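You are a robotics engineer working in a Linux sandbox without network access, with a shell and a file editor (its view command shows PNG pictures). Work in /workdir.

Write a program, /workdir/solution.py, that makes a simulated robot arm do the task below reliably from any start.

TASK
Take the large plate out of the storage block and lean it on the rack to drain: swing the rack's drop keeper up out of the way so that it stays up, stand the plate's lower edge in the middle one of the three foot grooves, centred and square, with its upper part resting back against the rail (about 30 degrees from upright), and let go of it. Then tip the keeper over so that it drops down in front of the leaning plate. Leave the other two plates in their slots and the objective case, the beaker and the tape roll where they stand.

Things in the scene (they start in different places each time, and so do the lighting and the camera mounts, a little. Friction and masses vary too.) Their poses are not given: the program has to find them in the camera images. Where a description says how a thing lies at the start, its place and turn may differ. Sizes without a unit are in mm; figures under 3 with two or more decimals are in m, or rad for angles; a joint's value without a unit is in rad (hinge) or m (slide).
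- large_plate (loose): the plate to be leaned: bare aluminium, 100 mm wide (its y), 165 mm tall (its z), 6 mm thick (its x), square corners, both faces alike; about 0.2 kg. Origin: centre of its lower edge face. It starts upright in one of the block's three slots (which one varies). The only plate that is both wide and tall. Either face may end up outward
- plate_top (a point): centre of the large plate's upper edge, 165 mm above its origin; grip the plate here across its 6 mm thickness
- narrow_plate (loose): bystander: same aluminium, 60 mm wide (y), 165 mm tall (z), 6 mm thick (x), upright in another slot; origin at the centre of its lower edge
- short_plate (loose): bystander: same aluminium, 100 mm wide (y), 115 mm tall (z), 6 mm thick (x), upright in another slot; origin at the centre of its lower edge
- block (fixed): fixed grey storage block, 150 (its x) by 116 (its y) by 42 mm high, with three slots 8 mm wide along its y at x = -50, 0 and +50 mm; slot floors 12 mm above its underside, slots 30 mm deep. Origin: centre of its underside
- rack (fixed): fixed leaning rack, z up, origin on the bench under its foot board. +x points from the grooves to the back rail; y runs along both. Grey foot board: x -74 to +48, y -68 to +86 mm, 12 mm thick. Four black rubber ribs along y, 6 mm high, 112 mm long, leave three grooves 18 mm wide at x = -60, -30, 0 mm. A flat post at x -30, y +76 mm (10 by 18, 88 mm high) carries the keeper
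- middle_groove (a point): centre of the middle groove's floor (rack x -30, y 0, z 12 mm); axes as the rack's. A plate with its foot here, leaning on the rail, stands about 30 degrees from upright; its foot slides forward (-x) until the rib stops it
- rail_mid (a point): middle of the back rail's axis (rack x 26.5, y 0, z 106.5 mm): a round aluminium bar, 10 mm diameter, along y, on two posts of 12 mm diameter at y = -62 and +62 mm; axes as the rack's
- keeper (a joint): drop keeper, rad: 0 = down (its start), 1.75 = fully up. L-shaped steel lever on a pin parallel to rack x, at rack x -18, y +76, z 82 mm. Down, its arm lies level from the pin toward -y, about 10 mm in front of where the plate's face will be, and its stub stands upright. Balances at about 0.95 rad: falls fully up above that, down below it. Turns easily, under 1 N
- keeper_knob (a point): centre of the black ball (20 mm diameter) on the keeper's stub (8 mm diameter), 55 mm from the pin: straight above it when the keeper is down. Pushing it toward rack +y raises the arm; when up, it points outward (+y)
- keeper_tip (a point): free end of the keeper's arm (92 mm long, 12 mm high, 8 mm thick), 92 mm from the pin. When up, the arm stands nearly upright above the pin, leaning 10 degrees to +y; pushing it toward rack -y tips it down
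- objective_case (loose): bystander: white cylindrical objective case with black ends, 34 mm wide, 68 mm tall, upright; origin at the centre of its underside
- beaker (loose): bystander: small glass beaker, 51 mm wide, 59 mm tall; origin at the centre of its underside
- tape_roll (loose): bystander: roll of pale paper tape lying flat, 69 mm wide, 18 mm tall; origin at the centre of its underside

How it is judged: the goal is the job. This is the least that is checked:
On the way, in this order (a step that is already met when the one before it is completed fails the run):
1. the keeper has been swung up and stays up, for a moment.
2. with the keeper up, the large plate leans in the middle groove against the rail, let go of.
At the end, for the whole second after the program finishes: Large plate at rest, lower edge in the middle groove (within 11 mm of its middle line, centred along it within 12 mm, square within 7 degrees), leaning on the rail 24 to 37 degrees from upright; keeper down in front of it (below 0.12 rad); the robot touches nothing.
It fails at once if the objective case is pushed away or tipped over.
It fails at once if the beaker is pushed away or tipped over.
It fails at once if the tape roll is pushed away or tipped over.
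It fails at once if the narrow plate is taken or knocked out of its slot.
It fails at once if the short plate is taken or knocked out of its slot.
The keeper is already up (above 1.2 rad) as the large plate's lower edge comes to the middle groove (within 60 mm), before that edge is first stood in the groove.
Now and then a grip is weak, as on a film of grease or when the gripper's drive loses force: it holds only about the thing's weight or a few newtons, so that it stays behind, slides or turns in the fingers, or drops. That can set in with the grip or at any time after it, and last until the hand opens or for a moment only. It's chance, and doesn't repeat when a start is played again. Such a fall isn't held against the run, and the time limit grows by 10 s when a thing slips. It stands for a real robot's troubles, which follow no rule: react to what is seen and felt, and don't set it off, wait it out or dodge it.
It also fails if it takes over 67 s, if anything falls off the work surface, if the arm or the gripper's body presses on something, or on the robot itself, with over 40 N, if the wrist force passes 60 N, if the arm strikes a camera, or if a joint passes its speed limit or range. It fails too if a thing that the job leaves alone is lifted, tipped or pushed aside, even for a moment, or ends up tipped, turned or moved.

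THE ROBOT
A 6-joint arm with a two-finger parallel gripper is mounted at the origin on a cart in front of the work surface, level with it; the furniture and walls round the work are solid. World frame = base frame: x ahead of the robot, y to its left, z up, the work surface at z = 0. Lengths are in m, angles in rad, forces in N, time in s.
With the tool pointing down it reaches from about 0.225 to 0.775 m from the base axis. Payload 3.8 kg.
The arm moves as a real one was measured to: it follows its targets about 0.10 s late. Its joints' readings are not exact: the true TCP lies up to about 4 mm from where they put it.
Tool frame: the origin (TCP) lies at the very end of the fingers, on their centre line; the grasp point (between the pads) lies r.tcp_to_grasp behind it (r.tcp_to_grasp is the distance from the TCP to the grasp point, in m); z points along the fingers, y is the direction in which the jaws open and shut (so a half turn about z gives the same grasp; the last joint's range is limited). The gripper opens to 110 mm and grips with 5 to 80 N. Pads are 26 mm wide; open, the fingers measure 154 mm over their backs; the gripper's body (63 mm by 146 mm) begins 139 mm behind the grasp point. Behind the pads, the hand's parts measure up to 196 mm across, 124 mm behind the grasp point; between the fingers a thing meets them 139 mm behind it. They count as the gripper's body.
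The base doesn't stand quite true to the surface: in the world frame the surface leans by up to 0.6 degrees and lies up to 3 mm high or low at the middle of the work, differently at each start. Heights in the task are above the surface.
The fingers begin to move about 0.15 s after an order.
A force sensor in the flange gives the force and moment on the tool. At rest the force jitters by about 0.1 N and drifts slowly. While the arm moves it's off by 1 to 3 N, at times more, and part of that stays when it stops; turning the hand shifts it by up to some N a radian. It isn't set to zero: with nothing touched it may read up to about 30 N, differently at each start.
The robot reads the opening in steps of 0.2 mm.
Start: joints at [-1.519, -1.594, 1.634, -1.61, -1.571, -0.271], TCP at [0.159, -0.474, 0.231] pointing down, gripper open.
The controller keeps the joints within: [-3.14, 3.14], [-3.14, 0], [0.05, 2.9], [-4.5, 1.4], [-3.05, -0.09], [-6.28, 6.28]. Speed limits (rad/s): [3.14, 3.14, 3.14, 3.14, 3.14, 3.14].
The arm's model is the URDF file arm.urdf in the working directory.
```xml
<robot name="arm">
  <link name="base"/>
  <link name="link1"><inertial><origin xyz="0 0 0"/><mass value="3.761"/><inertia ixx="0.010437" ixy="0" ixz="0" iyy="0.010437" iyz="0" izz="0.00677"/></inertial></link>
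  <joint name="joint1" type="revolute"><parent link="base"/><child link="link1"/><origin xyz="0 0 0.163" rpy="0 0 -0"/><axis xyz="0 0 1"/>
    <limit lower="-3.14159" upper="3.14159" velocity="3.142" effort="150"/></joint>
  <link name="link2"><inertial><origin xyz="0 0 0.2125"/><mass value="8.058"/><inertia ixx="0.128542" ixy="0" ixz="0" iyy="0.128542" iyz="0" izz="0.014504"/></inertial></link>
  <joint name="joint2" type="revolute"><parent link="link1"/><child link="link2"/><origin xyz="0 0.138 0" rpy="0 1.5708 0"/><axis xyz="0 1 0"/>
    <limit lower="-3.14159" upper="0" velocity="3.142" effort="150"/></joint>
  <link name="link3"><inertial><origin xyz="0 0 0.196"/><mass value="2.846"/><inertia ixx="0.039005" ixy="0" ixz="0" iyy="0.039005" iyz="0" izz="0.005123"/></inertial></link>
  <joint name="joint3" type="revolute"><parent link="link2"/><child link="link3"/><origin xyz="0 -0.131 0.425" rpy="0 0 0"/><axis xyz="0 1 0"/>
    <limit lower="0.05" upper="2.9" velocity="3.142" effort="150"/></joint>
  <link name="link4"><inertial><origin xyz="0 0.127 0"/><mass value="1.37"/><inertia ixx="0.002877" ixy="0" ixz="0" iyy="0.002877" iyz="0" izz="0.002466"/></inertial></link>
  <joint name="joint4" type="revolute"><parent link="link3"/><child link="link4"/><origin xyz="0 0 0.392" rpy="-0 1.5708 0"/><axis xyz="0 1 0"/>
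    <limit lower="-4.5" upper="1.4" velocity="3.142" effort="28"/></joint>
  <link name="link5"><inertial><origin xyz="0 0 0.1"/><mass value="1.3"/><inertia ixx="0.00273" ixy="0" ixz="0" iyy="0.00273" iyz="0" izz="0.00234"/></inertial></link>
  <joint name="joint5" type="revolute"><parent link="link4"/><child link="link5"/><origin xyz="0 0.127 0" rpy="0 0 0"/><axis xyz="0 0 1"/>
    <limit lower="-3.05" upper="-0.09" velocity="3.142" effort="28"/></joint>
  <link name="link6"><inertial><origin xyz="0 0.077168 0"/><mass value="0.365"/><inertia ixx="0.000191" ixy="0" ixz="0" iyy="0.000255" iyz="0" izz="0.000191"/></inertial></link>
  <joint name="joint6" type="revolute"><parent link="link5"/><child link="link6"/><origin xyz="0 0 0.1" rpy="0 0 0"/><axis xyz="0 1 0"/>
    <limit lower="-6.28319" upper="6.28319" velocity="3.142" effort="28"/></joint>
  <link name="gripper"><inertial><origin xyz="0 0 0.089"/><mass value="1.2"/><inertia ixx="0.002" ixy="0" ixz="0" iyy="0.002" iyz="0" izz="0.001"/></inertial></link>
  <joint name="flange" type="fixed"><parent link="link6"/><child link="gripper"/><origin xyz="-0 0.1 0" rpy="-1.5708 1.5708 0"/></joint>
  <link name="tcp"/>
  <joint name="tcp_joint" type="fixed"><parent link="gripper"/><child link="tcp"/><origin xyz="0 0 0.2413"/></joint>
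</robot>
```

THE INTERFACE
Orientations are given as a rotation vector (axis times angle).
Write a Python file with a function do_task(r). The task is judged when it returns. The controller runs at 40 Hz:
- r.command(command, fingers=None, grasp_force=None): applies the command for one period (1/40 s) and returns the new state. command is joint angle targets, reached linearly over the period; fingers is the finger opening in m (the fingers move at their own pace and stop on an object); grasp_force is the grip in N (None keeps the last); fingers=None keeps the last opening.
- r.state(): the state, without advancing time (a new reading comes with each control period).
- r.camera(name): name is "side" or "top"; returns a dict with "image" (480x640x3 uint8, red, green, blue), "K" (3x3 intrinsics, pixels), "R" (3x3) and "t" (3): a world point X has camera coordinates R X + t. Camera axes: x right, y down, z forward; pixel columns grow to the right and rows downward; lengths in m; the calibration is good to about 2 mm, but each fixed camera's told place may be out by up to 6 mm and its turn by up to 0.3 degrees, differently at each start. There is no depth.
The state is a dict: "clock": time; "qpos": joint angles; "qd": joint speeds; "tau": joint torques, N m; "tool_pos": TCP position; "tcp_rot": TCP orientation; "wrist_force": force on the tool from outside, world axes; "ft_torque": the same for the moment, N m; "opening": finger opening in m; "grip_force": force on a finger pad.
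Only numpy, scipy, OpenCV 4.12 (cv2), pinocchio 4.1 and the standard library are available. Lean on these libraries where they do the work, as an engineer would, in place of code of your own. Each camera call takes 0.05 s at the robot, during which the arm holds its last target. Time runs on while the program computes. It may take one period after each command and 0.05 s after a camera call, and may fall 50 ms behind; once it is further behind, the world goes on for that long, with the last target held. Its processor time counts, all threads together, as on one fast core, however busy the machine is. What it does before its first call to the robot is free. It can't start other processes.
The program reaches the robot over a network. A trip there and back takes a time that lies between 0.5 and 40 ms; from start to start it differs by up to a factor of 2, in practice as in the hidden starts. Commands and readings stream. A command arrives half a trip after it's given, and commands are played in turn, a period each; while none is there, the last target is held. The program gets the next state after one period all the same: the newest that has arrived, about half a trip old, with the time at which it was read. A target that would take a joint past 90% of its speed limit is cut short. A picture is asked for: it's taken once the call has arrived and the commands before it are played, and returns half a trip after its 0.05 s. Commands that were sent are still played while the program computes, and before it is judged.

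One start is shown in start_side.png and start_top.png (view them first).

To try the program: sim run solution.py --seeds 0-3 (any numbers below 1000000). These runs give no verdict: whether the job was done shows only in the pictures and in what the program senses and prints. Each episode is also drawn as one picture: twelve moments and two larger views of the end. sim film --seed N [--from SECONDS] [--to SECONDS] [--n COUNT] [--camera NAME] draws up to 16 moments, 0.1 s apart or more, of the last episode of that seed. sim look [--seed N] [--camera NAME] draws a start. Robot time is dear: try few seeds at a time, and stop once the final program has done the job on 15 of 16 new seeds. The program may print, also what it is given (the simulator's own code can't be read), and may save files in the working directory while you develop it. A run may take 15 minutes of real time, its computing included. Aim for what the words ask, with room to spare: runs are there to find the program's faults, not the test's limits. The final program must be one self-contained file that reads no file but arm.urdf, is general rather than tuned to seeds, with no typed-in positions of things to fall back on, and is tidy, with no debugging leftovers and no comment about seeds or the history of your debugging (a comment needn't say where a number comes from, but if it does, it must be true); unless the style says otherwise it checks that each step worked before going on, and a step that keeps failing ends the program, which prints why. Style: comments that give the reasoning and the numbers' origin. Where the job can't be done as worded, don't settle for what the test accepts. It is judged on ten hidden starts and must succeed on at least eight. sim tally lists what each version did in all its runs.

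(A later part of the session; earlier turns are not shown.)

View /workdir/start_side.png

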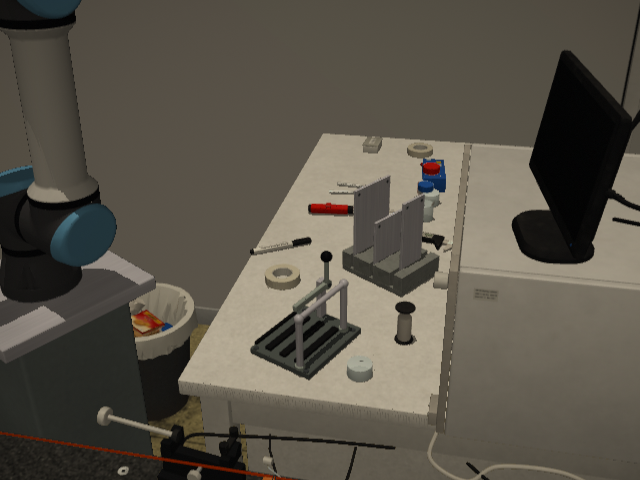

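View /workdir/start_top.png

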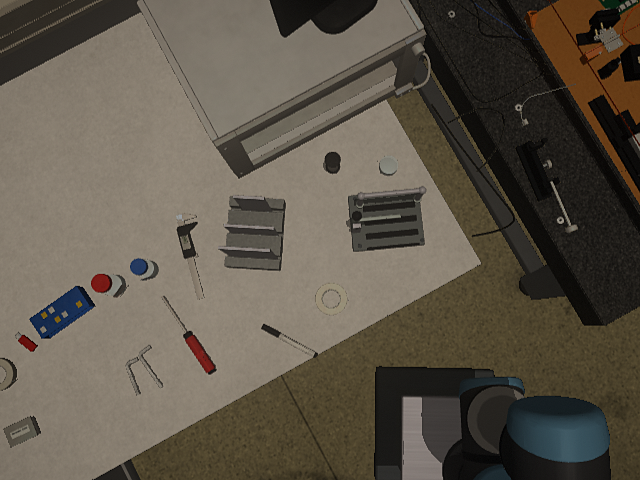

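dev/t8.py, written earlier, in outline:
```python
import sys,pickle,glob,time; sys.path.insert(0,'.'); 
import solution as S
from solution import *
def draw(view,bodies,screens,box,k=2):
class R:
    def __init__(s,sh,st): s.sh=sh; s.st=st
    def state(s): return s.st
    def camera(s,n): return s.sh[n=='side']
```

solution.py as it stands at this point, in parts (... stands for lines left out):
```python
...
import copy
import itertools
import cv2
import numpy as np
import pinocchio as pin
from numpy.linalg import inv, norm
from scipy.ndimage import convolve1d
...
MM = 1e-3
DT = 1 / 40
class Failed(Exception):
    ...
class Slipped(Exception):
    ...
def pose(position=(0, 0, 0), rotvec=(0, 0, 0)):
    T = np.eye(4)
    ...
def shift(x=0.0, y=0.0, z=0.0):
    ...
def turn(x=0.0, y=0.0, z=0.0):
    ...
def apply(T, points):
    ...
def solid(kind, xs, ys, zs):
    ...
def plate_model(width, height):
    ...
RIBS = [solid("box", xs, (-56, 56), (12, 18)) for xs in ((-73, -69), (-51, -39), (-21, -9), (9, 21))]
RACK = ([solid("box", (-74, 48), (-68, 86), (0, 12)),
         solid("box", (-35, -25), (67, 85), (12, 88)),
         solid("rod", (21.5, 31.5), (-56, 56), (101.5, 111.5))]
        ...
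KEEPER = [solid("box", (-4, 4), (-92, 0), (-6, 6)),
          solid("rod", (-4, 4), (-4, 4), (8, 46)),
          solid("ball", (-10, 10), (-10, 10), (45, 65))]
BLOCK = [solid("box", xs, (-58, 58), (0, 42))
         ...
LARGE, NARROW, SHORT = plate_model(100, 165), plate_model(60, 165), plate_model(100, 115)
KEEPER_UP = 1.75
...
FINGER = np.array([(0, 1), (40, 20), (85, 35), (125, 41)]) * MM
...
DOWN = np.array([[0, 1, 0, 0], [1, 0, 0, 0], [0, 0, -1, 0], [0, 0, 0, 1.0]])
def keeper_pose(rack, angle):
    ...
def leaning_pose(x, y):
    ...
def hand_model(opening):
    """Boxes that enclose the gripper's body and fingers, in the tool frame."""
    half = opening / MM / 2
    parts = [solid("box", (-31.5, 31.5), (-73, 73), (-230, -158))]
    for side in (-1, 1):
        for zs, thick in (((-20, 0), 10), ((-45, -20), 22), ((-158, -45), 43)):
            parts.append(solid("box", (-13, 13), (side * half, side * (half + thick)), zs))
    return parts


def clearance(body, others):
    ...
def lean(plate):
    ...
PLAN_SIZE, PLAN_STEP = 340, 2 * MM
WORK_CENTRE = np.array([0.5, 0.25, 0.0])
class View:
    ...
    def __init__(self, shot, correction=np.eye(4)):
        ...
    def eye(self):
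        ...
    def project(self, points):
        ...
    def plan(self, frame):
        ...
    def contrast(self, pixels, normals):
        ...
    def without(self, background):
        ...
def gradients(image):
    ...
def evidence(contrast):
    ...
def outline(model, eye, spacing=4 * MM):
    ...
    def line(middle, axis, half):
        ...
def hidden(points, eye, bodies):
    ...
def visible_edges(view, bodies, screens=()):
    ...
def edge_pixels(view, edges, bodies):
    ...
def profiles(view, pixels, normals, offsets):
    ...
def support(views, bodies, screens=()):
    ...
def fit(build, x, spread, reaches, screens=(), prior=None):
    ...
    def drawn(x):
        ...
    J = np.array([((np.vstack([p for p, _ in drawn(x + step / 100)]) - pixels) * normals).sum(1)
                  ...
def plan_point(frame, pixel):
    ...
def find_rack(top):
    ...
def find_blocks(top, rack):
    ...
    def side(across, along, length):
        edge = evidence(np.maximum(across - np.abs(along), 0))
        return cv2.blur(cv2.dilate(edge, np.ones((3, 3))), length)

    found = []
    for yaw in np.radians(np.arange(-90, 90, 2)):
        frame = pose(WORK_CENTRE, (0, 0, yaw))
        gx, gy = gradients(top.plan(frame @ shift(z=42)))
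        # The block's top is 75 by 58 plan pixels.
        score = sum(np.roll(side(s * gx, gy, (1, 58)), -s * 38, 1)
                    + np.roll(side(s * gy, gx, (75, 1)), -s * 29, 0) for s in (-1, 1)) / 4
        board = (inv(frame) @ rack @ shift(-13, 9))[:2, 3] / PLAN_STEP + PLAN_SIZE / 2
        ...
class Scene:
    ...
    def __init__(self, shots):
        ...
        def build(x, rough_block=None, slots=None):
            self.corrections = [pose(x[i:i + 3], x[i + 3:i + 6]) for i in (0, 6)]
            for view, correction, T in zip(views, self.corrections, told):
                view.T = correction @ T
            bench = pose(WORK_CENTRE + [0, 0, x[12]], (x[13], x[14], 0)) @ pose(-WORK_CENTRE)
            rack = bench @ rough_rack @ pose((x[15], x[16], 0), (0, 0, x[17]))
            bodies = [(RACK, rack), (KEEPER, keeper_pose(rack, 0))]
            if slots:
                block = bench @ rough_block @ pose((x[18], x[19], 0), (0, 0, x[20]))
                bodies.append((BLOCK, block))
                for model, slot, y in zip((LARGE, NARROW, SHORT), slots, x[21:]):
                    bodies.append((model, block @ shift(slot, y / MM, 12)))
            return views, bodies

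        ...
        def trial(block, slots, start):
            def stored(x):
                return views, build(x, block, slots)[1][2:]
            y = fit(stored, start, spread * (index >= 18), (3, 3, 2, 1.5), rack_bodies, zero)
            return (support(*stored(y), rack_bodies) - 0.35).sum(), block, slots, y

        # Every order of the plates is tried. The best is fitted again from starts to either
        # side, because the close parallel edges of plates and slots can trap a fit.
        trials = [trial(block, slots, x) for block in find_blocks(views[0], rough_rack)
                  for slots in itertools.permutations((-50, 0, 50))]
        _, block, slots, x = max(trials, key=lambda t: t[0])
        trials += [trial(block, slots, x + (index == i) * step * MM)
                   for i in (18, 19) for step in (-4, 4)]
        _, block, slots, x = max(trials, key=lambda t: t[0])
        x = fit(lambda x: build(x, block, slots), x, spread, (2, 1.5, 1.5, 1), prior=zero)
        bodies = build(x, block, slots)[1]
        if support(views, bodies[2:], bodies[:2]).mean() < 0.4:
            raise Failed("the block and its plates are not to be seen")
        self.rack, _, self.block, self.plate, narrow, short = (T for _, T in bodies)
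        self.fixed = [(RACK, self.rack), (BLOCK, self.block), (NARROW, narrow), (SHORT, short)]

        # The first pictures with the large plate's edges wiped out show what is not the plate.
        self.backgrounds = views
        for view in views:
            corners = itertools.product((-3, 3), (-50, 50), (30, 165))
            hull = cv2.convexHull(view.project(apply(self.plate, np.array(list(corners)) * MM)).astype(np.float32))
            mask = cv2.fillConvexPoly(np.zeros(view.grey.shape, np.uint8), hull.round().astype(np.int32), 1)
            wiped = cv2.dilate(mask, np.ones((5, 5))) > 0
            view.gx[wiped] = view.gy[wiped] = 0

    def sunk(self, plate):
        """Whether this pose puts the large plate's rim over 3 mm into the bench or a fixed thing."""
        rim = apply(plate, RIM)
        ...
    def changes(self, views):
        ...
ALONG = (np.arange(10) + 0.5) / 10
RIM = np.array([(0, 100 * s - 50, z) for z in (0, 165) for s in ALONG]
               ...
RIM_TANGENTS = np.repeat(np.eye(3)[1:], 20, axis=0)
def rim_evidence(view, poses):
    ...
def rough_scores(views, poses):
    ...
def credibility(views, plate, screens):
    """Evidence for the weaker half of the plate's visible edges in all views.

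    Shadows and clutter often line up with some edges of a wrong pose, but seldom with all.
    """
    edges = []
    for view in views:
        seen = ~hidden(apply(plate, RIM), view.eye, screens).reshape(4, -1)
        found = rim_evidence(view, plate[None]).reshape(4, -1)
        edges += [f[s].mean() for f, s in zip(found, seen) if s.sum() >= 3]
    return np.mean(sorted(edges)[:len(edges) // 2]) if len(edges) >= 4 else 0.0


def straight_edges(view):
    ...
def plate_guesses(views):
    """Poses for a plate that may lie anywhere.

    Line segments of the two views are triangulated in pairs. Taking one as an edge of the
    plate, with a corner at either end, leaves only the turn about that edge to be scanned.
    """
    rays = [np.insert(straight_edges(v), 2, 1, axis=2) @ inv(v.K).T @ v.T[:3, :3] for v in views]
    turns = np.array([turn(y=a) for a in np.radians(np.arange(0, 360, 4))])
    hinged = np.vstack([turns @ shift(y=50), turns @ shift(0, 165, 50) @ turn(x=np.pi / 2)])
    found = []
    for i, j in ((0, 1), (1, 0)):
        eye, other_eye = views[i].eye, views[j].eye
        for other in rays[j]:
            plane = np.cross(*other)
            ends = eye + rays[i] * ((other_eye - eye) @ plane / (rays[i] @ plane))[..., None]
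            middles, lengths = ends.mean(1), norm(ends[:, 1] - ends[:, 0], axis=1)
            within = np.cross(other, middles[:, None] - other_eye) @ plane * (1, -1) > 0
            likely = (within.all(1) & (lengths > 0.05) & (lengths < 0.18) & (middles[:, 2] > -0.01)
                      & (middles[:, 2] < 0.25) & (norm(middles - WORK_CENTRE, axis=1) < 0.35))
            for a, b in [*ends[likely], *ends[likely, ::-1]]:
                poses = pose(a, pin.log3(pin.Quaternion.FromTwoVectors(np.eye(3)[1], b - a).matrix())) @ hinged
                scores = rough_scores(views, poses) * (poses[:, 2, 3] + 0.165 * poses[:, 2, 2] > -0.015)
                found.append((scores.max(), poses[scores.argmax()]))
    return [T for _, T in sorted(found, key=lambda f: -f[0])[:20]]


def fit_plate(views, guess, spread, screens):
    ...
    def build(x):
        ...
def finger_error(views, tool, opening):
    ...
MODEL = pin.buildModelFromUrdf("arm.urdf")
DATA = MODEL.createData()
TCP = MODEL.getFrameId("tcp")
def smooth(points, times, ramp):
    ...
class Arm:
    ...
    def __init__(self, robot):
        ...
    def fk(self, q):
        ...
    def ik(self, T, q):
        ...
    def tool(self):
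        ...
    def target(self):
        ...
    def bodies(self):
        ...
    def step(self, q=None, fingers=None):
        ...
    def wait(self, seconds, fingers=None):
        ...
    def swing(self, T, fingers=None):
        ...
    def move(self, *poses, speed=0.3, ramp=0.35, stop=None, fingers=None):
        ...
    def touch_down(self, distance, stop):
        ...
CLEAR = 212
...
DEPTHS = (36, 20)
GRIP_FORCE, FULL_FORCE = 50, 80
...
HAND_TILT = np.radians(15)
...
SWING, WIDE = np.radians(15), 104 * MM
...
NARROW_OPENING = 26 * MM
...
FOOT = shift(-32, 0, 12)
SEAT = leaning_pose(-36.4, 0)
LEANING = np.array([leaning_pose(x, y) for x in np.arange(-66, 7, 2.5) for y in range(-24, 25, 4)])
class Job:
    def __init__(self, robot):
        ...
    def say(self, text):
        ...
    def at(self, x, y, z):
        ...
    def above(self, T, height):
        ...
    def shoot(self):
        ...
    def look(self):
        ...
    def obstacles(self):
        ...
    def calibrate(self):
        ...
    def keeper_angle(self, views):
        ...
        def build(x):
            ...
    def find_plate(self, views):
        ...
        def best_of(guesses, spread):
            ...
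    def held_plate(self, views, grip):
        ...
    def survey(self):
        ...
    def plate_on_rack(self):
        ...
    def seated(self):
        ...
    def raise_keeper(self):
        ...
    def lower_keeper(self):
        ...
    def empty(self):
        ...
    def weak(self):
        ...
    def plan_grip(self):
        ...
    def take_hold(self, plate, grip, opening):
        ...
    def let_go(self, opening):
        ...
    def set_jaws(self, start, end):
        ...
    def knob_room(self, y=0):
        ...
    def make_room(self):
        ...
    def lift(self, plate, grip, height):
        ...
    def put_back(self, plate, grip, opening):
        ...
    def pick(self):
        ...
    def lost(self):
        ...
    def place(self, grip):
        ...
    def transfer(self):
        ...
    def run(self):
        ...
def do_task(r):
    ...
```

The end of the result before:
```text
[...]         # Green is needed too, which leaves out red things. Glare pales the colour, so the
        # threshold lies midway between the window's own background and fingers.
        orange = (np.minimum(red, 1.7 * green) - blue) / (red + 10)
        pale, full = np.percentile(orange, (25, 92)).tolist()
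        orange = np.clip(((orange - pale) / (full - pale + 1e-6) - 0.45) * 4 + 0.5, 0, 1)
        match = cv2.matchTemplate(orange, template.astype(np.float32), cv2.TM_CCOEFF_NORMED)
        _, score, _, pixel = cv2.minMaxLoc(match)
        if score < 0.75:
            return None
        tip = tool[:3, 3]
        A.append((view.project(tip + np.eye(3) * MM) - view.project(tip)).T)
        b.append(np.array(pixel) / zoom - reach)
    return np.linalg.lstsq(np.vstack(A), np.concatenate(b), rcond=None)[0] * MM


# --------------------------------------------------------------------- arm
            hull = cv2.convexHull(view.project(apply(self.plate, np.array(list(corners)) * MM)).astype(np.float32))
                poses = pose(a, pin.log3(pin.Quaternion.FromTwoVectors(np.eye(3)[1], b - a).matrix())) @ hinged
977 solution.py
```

```bash
cd /workdir; python3 - <<'E'
s=open('solution.py').read()
def rep(a,b):
    global s
    assert a in s,a
    s=s.replace(a,b)
rep("self.rack, _, self.block, self.plate,","self.rack, _, block, self.plate,"); rep("(BLOCK, self.block)","(BLOCK, block)")
rep("Boxes that enclose the gripper's","Boxes standing in for the gripper's")
rep('''        for view in views:
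            corners = itertools.product((-3, 3), (-50, 50), (30, 165))
            hull = cv2.convexHull(view.project(apply(self.plate, np.array(list(corners)) * MM)).astype(np.float32))
''','''        corners = apply(self.plate, np.array([*itertools.product((-3, 3), (-50, 50), (30, 165))]) * MM)
        for view in views:
            hull = cv2.convexHull(view.project(corners).astype(np.float32))
''')
rep('''                poses = pose(a, pin.log3(pin.Quaternion.FromTwoVectors(np.eye(3)[1], b - a).matrix())) @ hinged
''','''                along = pin.Quaternion.FromTwoVectors(np.eye(3)[1], b - a).matrix()
                poses = pose(a, pin.log3(along)) @ hinged
''')
rep('''        board = (inv(frame)''','''        # Its centre cannot be within 110 mm of the middle of the rack's board.
        board = (inv(frame)''')
rep("The block's top is 75 by 58 plan pixels.","The block's top is 75 by 58 plan pixels; each side is shifted on to its centre.")
open('solution.py','w').write(s)
E
grep -E "^\s*(def|class) " solution.py | sed 's/(.*//' | sort | uniq -d; wc -l solution.py; python3 dev/t8.py 2>&1 | tail -2 >/dev/null; sim run solution.py --seeds 5000-5015 | grep -v -e printed: -e drawn | sed 's/peaks (.*limit)//' | tee dev/final.txt
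```

```text
        def build
    def __init__
979 solution.py
seed 5000: ran (28.37 s, 1.07 s of it while the program computed)
  : {'wrist_N': 19.4, 'joint_speed': 0.44}
      8.4 s  keeper at 1.75 rad; plate's foot at rack x -54.0, y 183.1, z 12.0 mm, turned -3.0 and tilted 0.0 degrees
     21.7 s  keeper at 1.75 rad; plate's foot at rack x -36.4, y 0.5, z 13.5 mm, turned 0.2 and tilted 30.0 degrees
     26.9 s  keeper at -0.00 rad; plate's foot at rack x -33.5, y 0.5, z 13.5 mm, turned 0.5 and tilted 28.7 degrees
    Done: the plate leans in the middle groove and the keeper is down.
seed 5001: ran (28.44 s, 1.0 s of it while the program computed)
  : {'wrist_N': 19.38, 'joint_speed': 0.44}
      8.3 s  keeper at 1.74 rad; plate's foot at rack x 35.1, y 229.8, z 12.0 mm, turned -11.6 and tilted -0.0 degrees
     21.8 s  keeper at 1.75 rad; plate's foot at rack x -36.5, y -0.5, z 13.5 mm, turned -0.0 and tilted 30.0 degrees
     26.9 s  keeper at -0.02 rad; plate's foot at rack x -36.6, y -0.4, z 13.5 mm, turned 0.0 and tilted 30.1 degrees
    Done: the plate leans in the middle groove and the keeper is down.
seed 5002: ran (28.19 s, 1.02 s of it while the program computed)
  : {'wrist_N': 14.54, 'joint_speed': 0.44}
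      8.4 s  keeper at 1.75 rad; plate's foot at rack x 32.7, y 178.4, z 12.0 mm, turned -16.2 and tilted 0.0 degrees
     21.5 s  keeper at 1.75 rad; plate's foot at rack x -36.4, y -0.3, z 13.5 mm, turned 0.3 and tilted 30.0 degrees
     26.7 s  keeper at 0.00 rad; plate's foot at rack x -36.4, y -0.3, z 13.5 mm, turned 0.3 and tilted 30.0 degrees
    Done: the plate leans in the middle groove and the keeper is down.
seed 5003: ran (28.32 s, 1.05 s of it while the program computed)
  : {'wrist_N': 19.15, 'joint_speed': 0.44}
      8.4 s  keeper at 1.75 rad; plate's foot at rack x -72.5, y 189.4, z 12.0 mm, turned 0.9 and tilted 0.0 degrees
     21.6 s  keeper at 1.74 rad; plate's foot at rack x -36.4, y -0.4, z 13.5 mm, turned 0.3 and tilted 30.0 degrees
     26.8 s  keeper at -0.01 rad; plate's foot at rack x -36.5, y -0.4, z 13.5 mm, turned 0.3 and tilted 30.0 degrees
    Done: the plate leans in the middle groove and the keeper is down.
seed 5004: ran (28.83 s, 1.27 s of it while the program computed)
  : {'wrist_N': 17.75, 'joint_speed': 0.44}
      8.5 s  keeper at 1.74 rad; plate's foot at rack x -38.5, y 268.9, z 12.0 mm, turned -30.0 and tilted 0.0 degrees
     22.2 s  keeper at 1.74 rad; plate's foot at rack x -36.5, y 0.7, z 13.6 mm, turned -0.2 and tilted 29.9 degrees
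     27.3 s  keeper at -0.01 rad; plate's foot at rack x -36.6, y 0.8, z 13.6 mm, turned -0.1 and tilted 29.9 degrees
    Done: the plate leans in the middle groove and the keeper is down.
seed 5005: ran (28.31 s, 0.92 s of it while the program computed)
  : {'wrist_N': 17.2, 'joint_speed': 0.44}
      8.3 s  keeper at 1.75 rad; plate's foot at rack x 132.0, y 178.6, z 12.0 mm, turned -7.0 and tilted -0.0 degrees
     21.7 s  keeper at 1.75 rad; plate's foot at rack x -36.5, y -0.4, z 13.5 mm, turned 0.1 and tilted 30.0 degrees
     26.8 s  keeper at -0.00 rad; plate's foot at rack x -36.5, y -0.2, z 13.5 mm, turned 0.0 and tilted 30.0 degrees
    Done: the plate leans in the middle groove and the keeper is down.
seed 5006: ran (28.17 s, 1.01 s of it while the program computed)
  : {'wrist_N': 16.59, 'joint_speed': 0.44}
      8.3 s  keeper at 1.74 rad; plate's foot at rack x -108.0, y 181.9, z 12.0 mm, turned 4.6 and tilted 0.0 degrees
     21.5 s  keeper at 1.74 rad; plate's foot at rack x -36.4, y 0.4, z 13.6 mm, turned 0.0 and tilted 29.9 degrees
     26.7 s  keeper at -0.01 rad; plate's foot at rack x -36.4, y 0.1, z 13.6 mm, turned 0.1 and tilted 29.9 degrees
    Done: the plate leans in the middle groove and the keeper is down.
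seed 5007: ran (28.75 s, 1.11 s of it while the program computed)
  : {'wrist_N': 18.73, 'joint_speed': 0.44}
      8.5 s  keeper at 1.74 rad; plate's foot at rack x -78.0, y 266.0, z 12.0 mm, turned 27.7 and tilted 0.0 degrees
     22.1 s  keeper at 1.74 rad; plate's foot at rack x -36.4, y -0.9, z 13.5 mm, turned -0.0 and tilted 30.0 degrees
     27.2 s  keeper at -0.00 rad; plate's foot at rack x -36.5, y -0.6, z 13.5 mm, turned -0.1 and tilted 30.0 degrees
    Done: the plate leans in the middle groove and the keeper is down.
seed 5008: ran (28.51 s, 1.02 s of it while the program computed)
  : {'wrist_N': 14.45, 'joint_speed': 0.44}
      8.3 s  keeper at 1.75 rad; plate's foot at rack x 74.0, y 239.3, z 12.0 mm, turned -17.8 and tilted 0.0 degrees
     21.9 s  keeper at 1.75 rad; plate's foot at rack x -36.5, y -0.3, z 13.5 mm, turned -0.0 and tilted 30.0 degrees
     27.0 s  keeper at -0.00 rad; plate's foot at rack x -36.6, y -0.1, z 13.6 mm, turned 0.0 and tilted 30.0 degrees
    Done: the plate leans in the middle groove and the keeper is down.
seed 5009: ran (28.81 s, 1.09 s of it while the program computed)
  : {'wrist_N': 17.95, 'joint_speed': 0.44}
      8.4 s  keeper at 1.75 rad; plate's foot at rack x -14.4, y 262.9, z 12.0 mm, turned 27.9 and tilted -0.0 degrees
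     22.1 s  keeper at 1.75 rad; plate's foot at rack x -36.3, y -0.3, z 13.5 mm, turned 0.5 and tilted 30.0 degrees
     27.3 s  keeper at -0.01 rad; plate's foot at rack x -36.3, y -0.3, z 13.5 mm, turned 0.5 and tilted 30.0 degrees
    Done: the plate leans in the middle groove and the keeper is down.
seed 5010: ran (28.72 s, 1.03 s of it while the program computed)
  : {'wrist_N': 17.58, 'joint_speed': 0.44}
      8.5 s  keeper at 1.75 rad; plate's foot at rack x -105.9, y 226.2, z 12.0 mm, turned 24.3 and tilted 0.0 degrees
     22.0 s  keeper at 1.75 rad; plate's foot at rack x -36.5, y -0.4, z 13.6 mm, turned 0.2 and tilted 30.0 degrees
     27.2 s  keeper at 0.00 rad; plate's foot at rack x -36.5, y -0.4, z 13.6 mm, turned 0.3 and tilted 30.0 degrees
    Done: the plate leans in the middle groove and the keeper is down.
seed 5011: ran (28.14 s, 0.95 s of it while the program computed)
  : {'wrist_N': 15.35, 'joint_speed': 0.44}
      8.3 s  keeper at 1.73 rad; plate's foot at rack x -45.5, y 191.7, z 12.0 mm, turned 21.2 and tilted 0.0 degrees
     21.5 s  keeper at 1.74 rad; plate's foot at rack x -36.3, y 0.2, z 13.5 mm, turned 0.3 and tilted 30.0 degrees
     26.6 s  keeper at 0.00 rad; plate's foot at rack x -36.3, y 0.1, z 13.5 mm, turned 0.4 and tilted 30.0 degrees
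    Done: the plate leans in the middle groove and the keeper is down.
seed 5012: ran (28.77 s, 1.06 s of it while the program computed)
  : {'wrist_N': 17.12, 'joint_speed': 0.44}
      8.4 s  keeper at 1.75 rad; plate's foot at rack x -162.2, y 248.9, z 12.0 mm, turned -18.3 and tilted -0.0 degrees
     22.1 s  keeper at 1.75 rad; plate's foot at rack x -36.4, y -0.5, z 13.5 mm, turned -0.0 and tilted 30.0 degrees
     27.3 s  keeper at -0.01 rad; plate's foot at rack x -36.4, y -0.3, z 13.5 mm, turned -0.1 and tilted 30.0 degrees
    Done: the plate leans in the middle groove and the keeper is down.
seed 5013: ran (36.56 s, 1.19 s of it while the program computed)
  : {'wrist_N': 19.29, 'joint_speed': 0.44}
      8.5 s  keeper at 1.75 rad; plate's foot at rack x -25.1, y 255.1, z 12.0 mm, turned 11.8 and tilted -0.0 degrees
     13.9 s  the grip was weak, so the plate was set down again
     16.1 s  keeper at 1.75 rad; plate's foot at rack x -25.1, y 255.6, z 12.0 mm, turned 12.1 and tilted 0.0 degrees
     29.9 s  keeper at 1.75 rad; plate's foot at rack x -36.4, y -0.0, z 13.5 mm, turned 0.3 and tilted 29.9 degrees
     35.0 s  keeper at -0.01 rad; plate's foot at rack x -36.3, y -0.0, z 13.5 mm, turned 0.4 and tilted 29.9 degrees
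    Done: the plate leans in the middle groove and the keeper is down.
seed 5014: ran (28.46 s, 1.07 s of it while the program computed)
  : {'wrist_N': 19.26, 'joint_speed': 0.44}
      8.5 s  keeper at 1.75 rad; plate's foot at rack x 40.3, y 205.0, z 12.0 mm, turned -29.9 and tilted 0.0 degrees
     21.9 s  keeper at 1.74 rad; plate's foot at rack x -36.4, y -0.3, z 13.5 mm, turned 0.3 and tilted 30.0 degrees
     26.9 s  keeper at -0.01 rad; plate's foot at rack x -36.4, y -0.4, z 13.5 mm, turned 0.4 and tilted 30.0 degrees
    Done: the plate leans in the middle groove and the keeper is down.
seed 5015: ran (28.72 s, 1.33 s of it while the program computed)
  : {'wrist_N': 14.93, 'joint_speed': 0.44}
      8.8 s  keeper at 1.75 rad; plate's foot at rack x -27.5, y 206.3, z 12.0 mm, turned 3.1 and tilted -0.0 degrees
     22.1 s  keeper at 1.75 rad; plate's foot at rack x -36.4, y 0.2, z 13.5 mm, turned 0.0 and tilted 29.9 degrees
     27.2 s  keeper at -0.00 rad; plate's foot at rack x -36.4, y 0.2, z 13.5 mm, turned 0.1 and tilted 29.9 degrees
    Done: the plate leans in the middle groove and the keeper is down.
16 run
```

```bash
cd /workdir; python3 - <<'E'
import cv2,glob,numpy as np
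a=[]
for s in range(5000,5016):
    im=cv2.imread(glob.glob(f'pics/film_*_{s}.png')[0])
    t=np.hstack([im[675+95:675+315,190:440],im[675+140:675+360,600+200:600+440]]); cv2.putText(t,str(s),(3,14),0,.5,(0,0,255)); a.append(t)
cv2.imwrite('dev/z.png',cv2.resize(np.vstack([np.hstack(a[i:i+3]+[a[0]*0]*(3-len(a[i:i+3]))) for i in range(0,16,3)]),None,fx=1.35,fy=1.35,interpolation=cv2.INTER_CUBIC))
E
sim tally | tail -20; grep -nE "pickle|seed|dev/|print" solution.py
```

View /workdir/dev/z.png

```text
versions 1-1: 2 runs
version 2, dev/cap.py: 16 runs, on seeds 0-15; peak wrist force 0 N, highest fall 0 mm, largest shift of a thing to be left alone 0 mm
version 3, dev/e1.py: 1 runs, on seeds 14; peak wrist force 11 N, highest fall 0 mm, largest shift of a thing to be left alone 0 mm
version 4, solution.py: 1 runs, on seeds 14; peak wrist force 8 N, highest fall 0 mm, largest shift of a thing to be left alone 0 mm
version 5, solution.py: 8 runs, on seeds 0-7; peak wrist force 11 N, highest fall 0 mm, largest shift of a thing to be left alone 0 mm
version 6, dev/drop.py: 12 runs, on seeds 20-31; peak wrist force 5 N, highest fall 928 mm, largest shift of a thing to be left alone 49 mm
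version 7, dev/cap.py: 80 runs, on seeds 100-179; peak wrist force 0 N, highest fall 0 mm, largest shift of a thing to be left alone 0 mm
version 8, dev/test.py: 6 runs, on seeds 103,107,111,121,133,174; peak wrist force 41 N, highest fall 883 mm, largest shift of a thing to be left alone 0 mm
version 9, dev/test.py: 4 runs, on seeds 103,107,121,174; peak wrist force 11 N, highest fall 0 mm, largest shift of a thing to be left alone 0 mm
version 10, dev/test.py: 10 runs, on seeds 200-209; peak wrist force 18 N, highest fall 162 mm, largest shift of a thing to be left alone 0 mm
version 11, dev/test.py: 6 runs, on seeds 210-215; peak wrist force 29 N, highest fall 556 mm, largest shift of a thing to be left alone 0 mm
version 12, dev/test.py: 5 runs, on seeds 215-219; peak wrist force 15 N, highest fall 26 mm, largest shift of a thing to be left alone 0 mm
version 13, solution.py as it stands: 16 runs, on seeds 5000-5015; peak wrist force 19 N, highest fall 0 mm, largest shift of a thing to be left alone 0 mm
619:        seed, now = self.q.copy(), self.target
620:        seed[[0, 5]] += np.arctan2(T[1, 3], T[0, 3]) - np.arctan2(now[1, 3], now[0, 3])
621:        goal = self.ik(T, seed)
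689:        print(f"{self.arm.state['clock']:5.1f} s  {text}")
977:        print("Done: the plate leans in the middle groove and the keeper is down.")
979:        print(f"Stopped: {reason}.")
```

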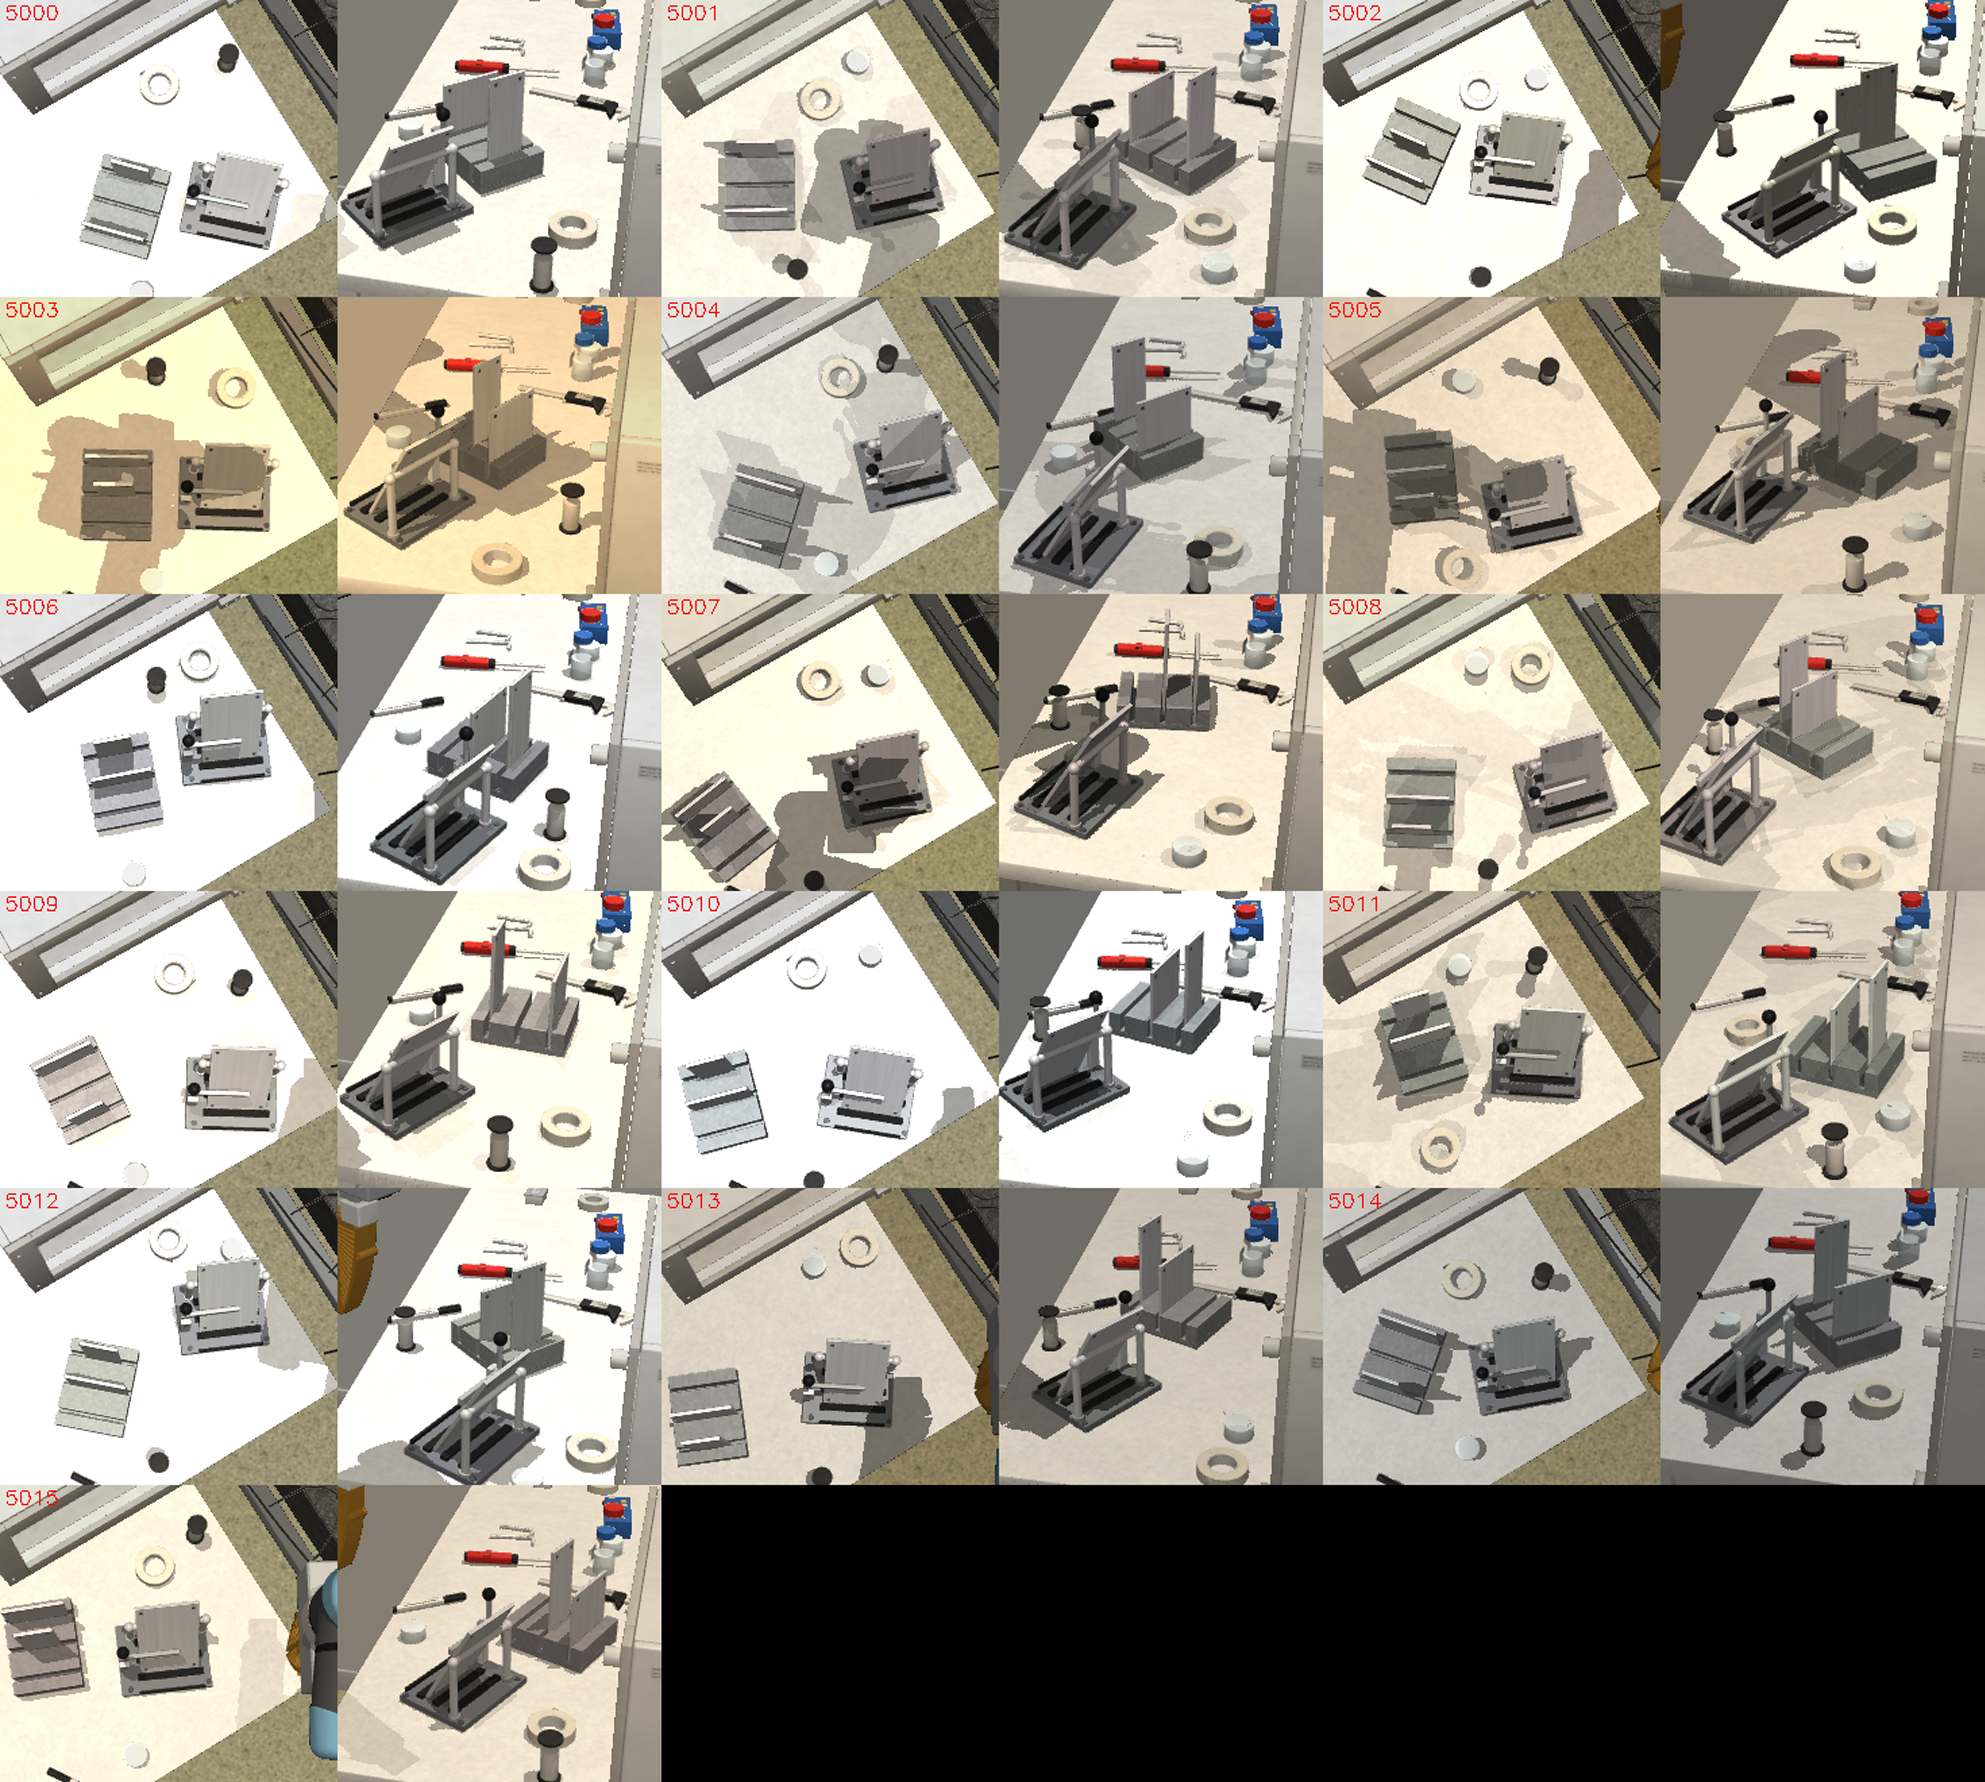

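```bash
cd /workdir; cat > dev/t12.py <<'E'
import sys; sys.path.insert(0,'dev')
from t8 import *
for n in (2528,2530,2807):
    shots,rec,log,err=pickle.load(open(f'dev/keep/{n}.pkl','rb'))
    class F(R):
        def command(s,q,fingers=None,grasp_force=None):
            s.st=dict(s.st,qpos=q,clock=s.st['clock']+DT); return s.st
    j=Job(F(shots[0],rec[0][1])); before=j.knob_room(); p=j.plate; lg=j.let_go
    def let_go(o): j.plate=j.arm.target@inv(j.plan_grip()[1]); lg(o)
    j.let_go=let_go; j.make_room()
    print(n,'room mm',round(before*1e3,1),'->',round(j.knob_room()*1e3,1),(inv(p)@j.plate)[:3,3]*1e3,j.plate_handled)
E
python3 dev/t12.py; rm -rf __pycache__; ls
```

```text
  3.2 s  the large plate is in the knob's way: sliding it 30 mm along its slot
2528 room mm 0.0 -> 13.5 [-0. 30.  1.] True
  3.3 s  the large plate is in the knob's way: sliding it 10 mm along its slot
2530 room mm 0.0 -> 8.9 [-0. 10.  1.] True
  3.2 s  the large plate is in the knob's way: sliding it 10 mm along its slot
2807 room mm 0.0 -> 7.2 [-0. 10.  1.] True
arm.urdf
dev
pics
solution.py
start_side.png
start_top.png
```

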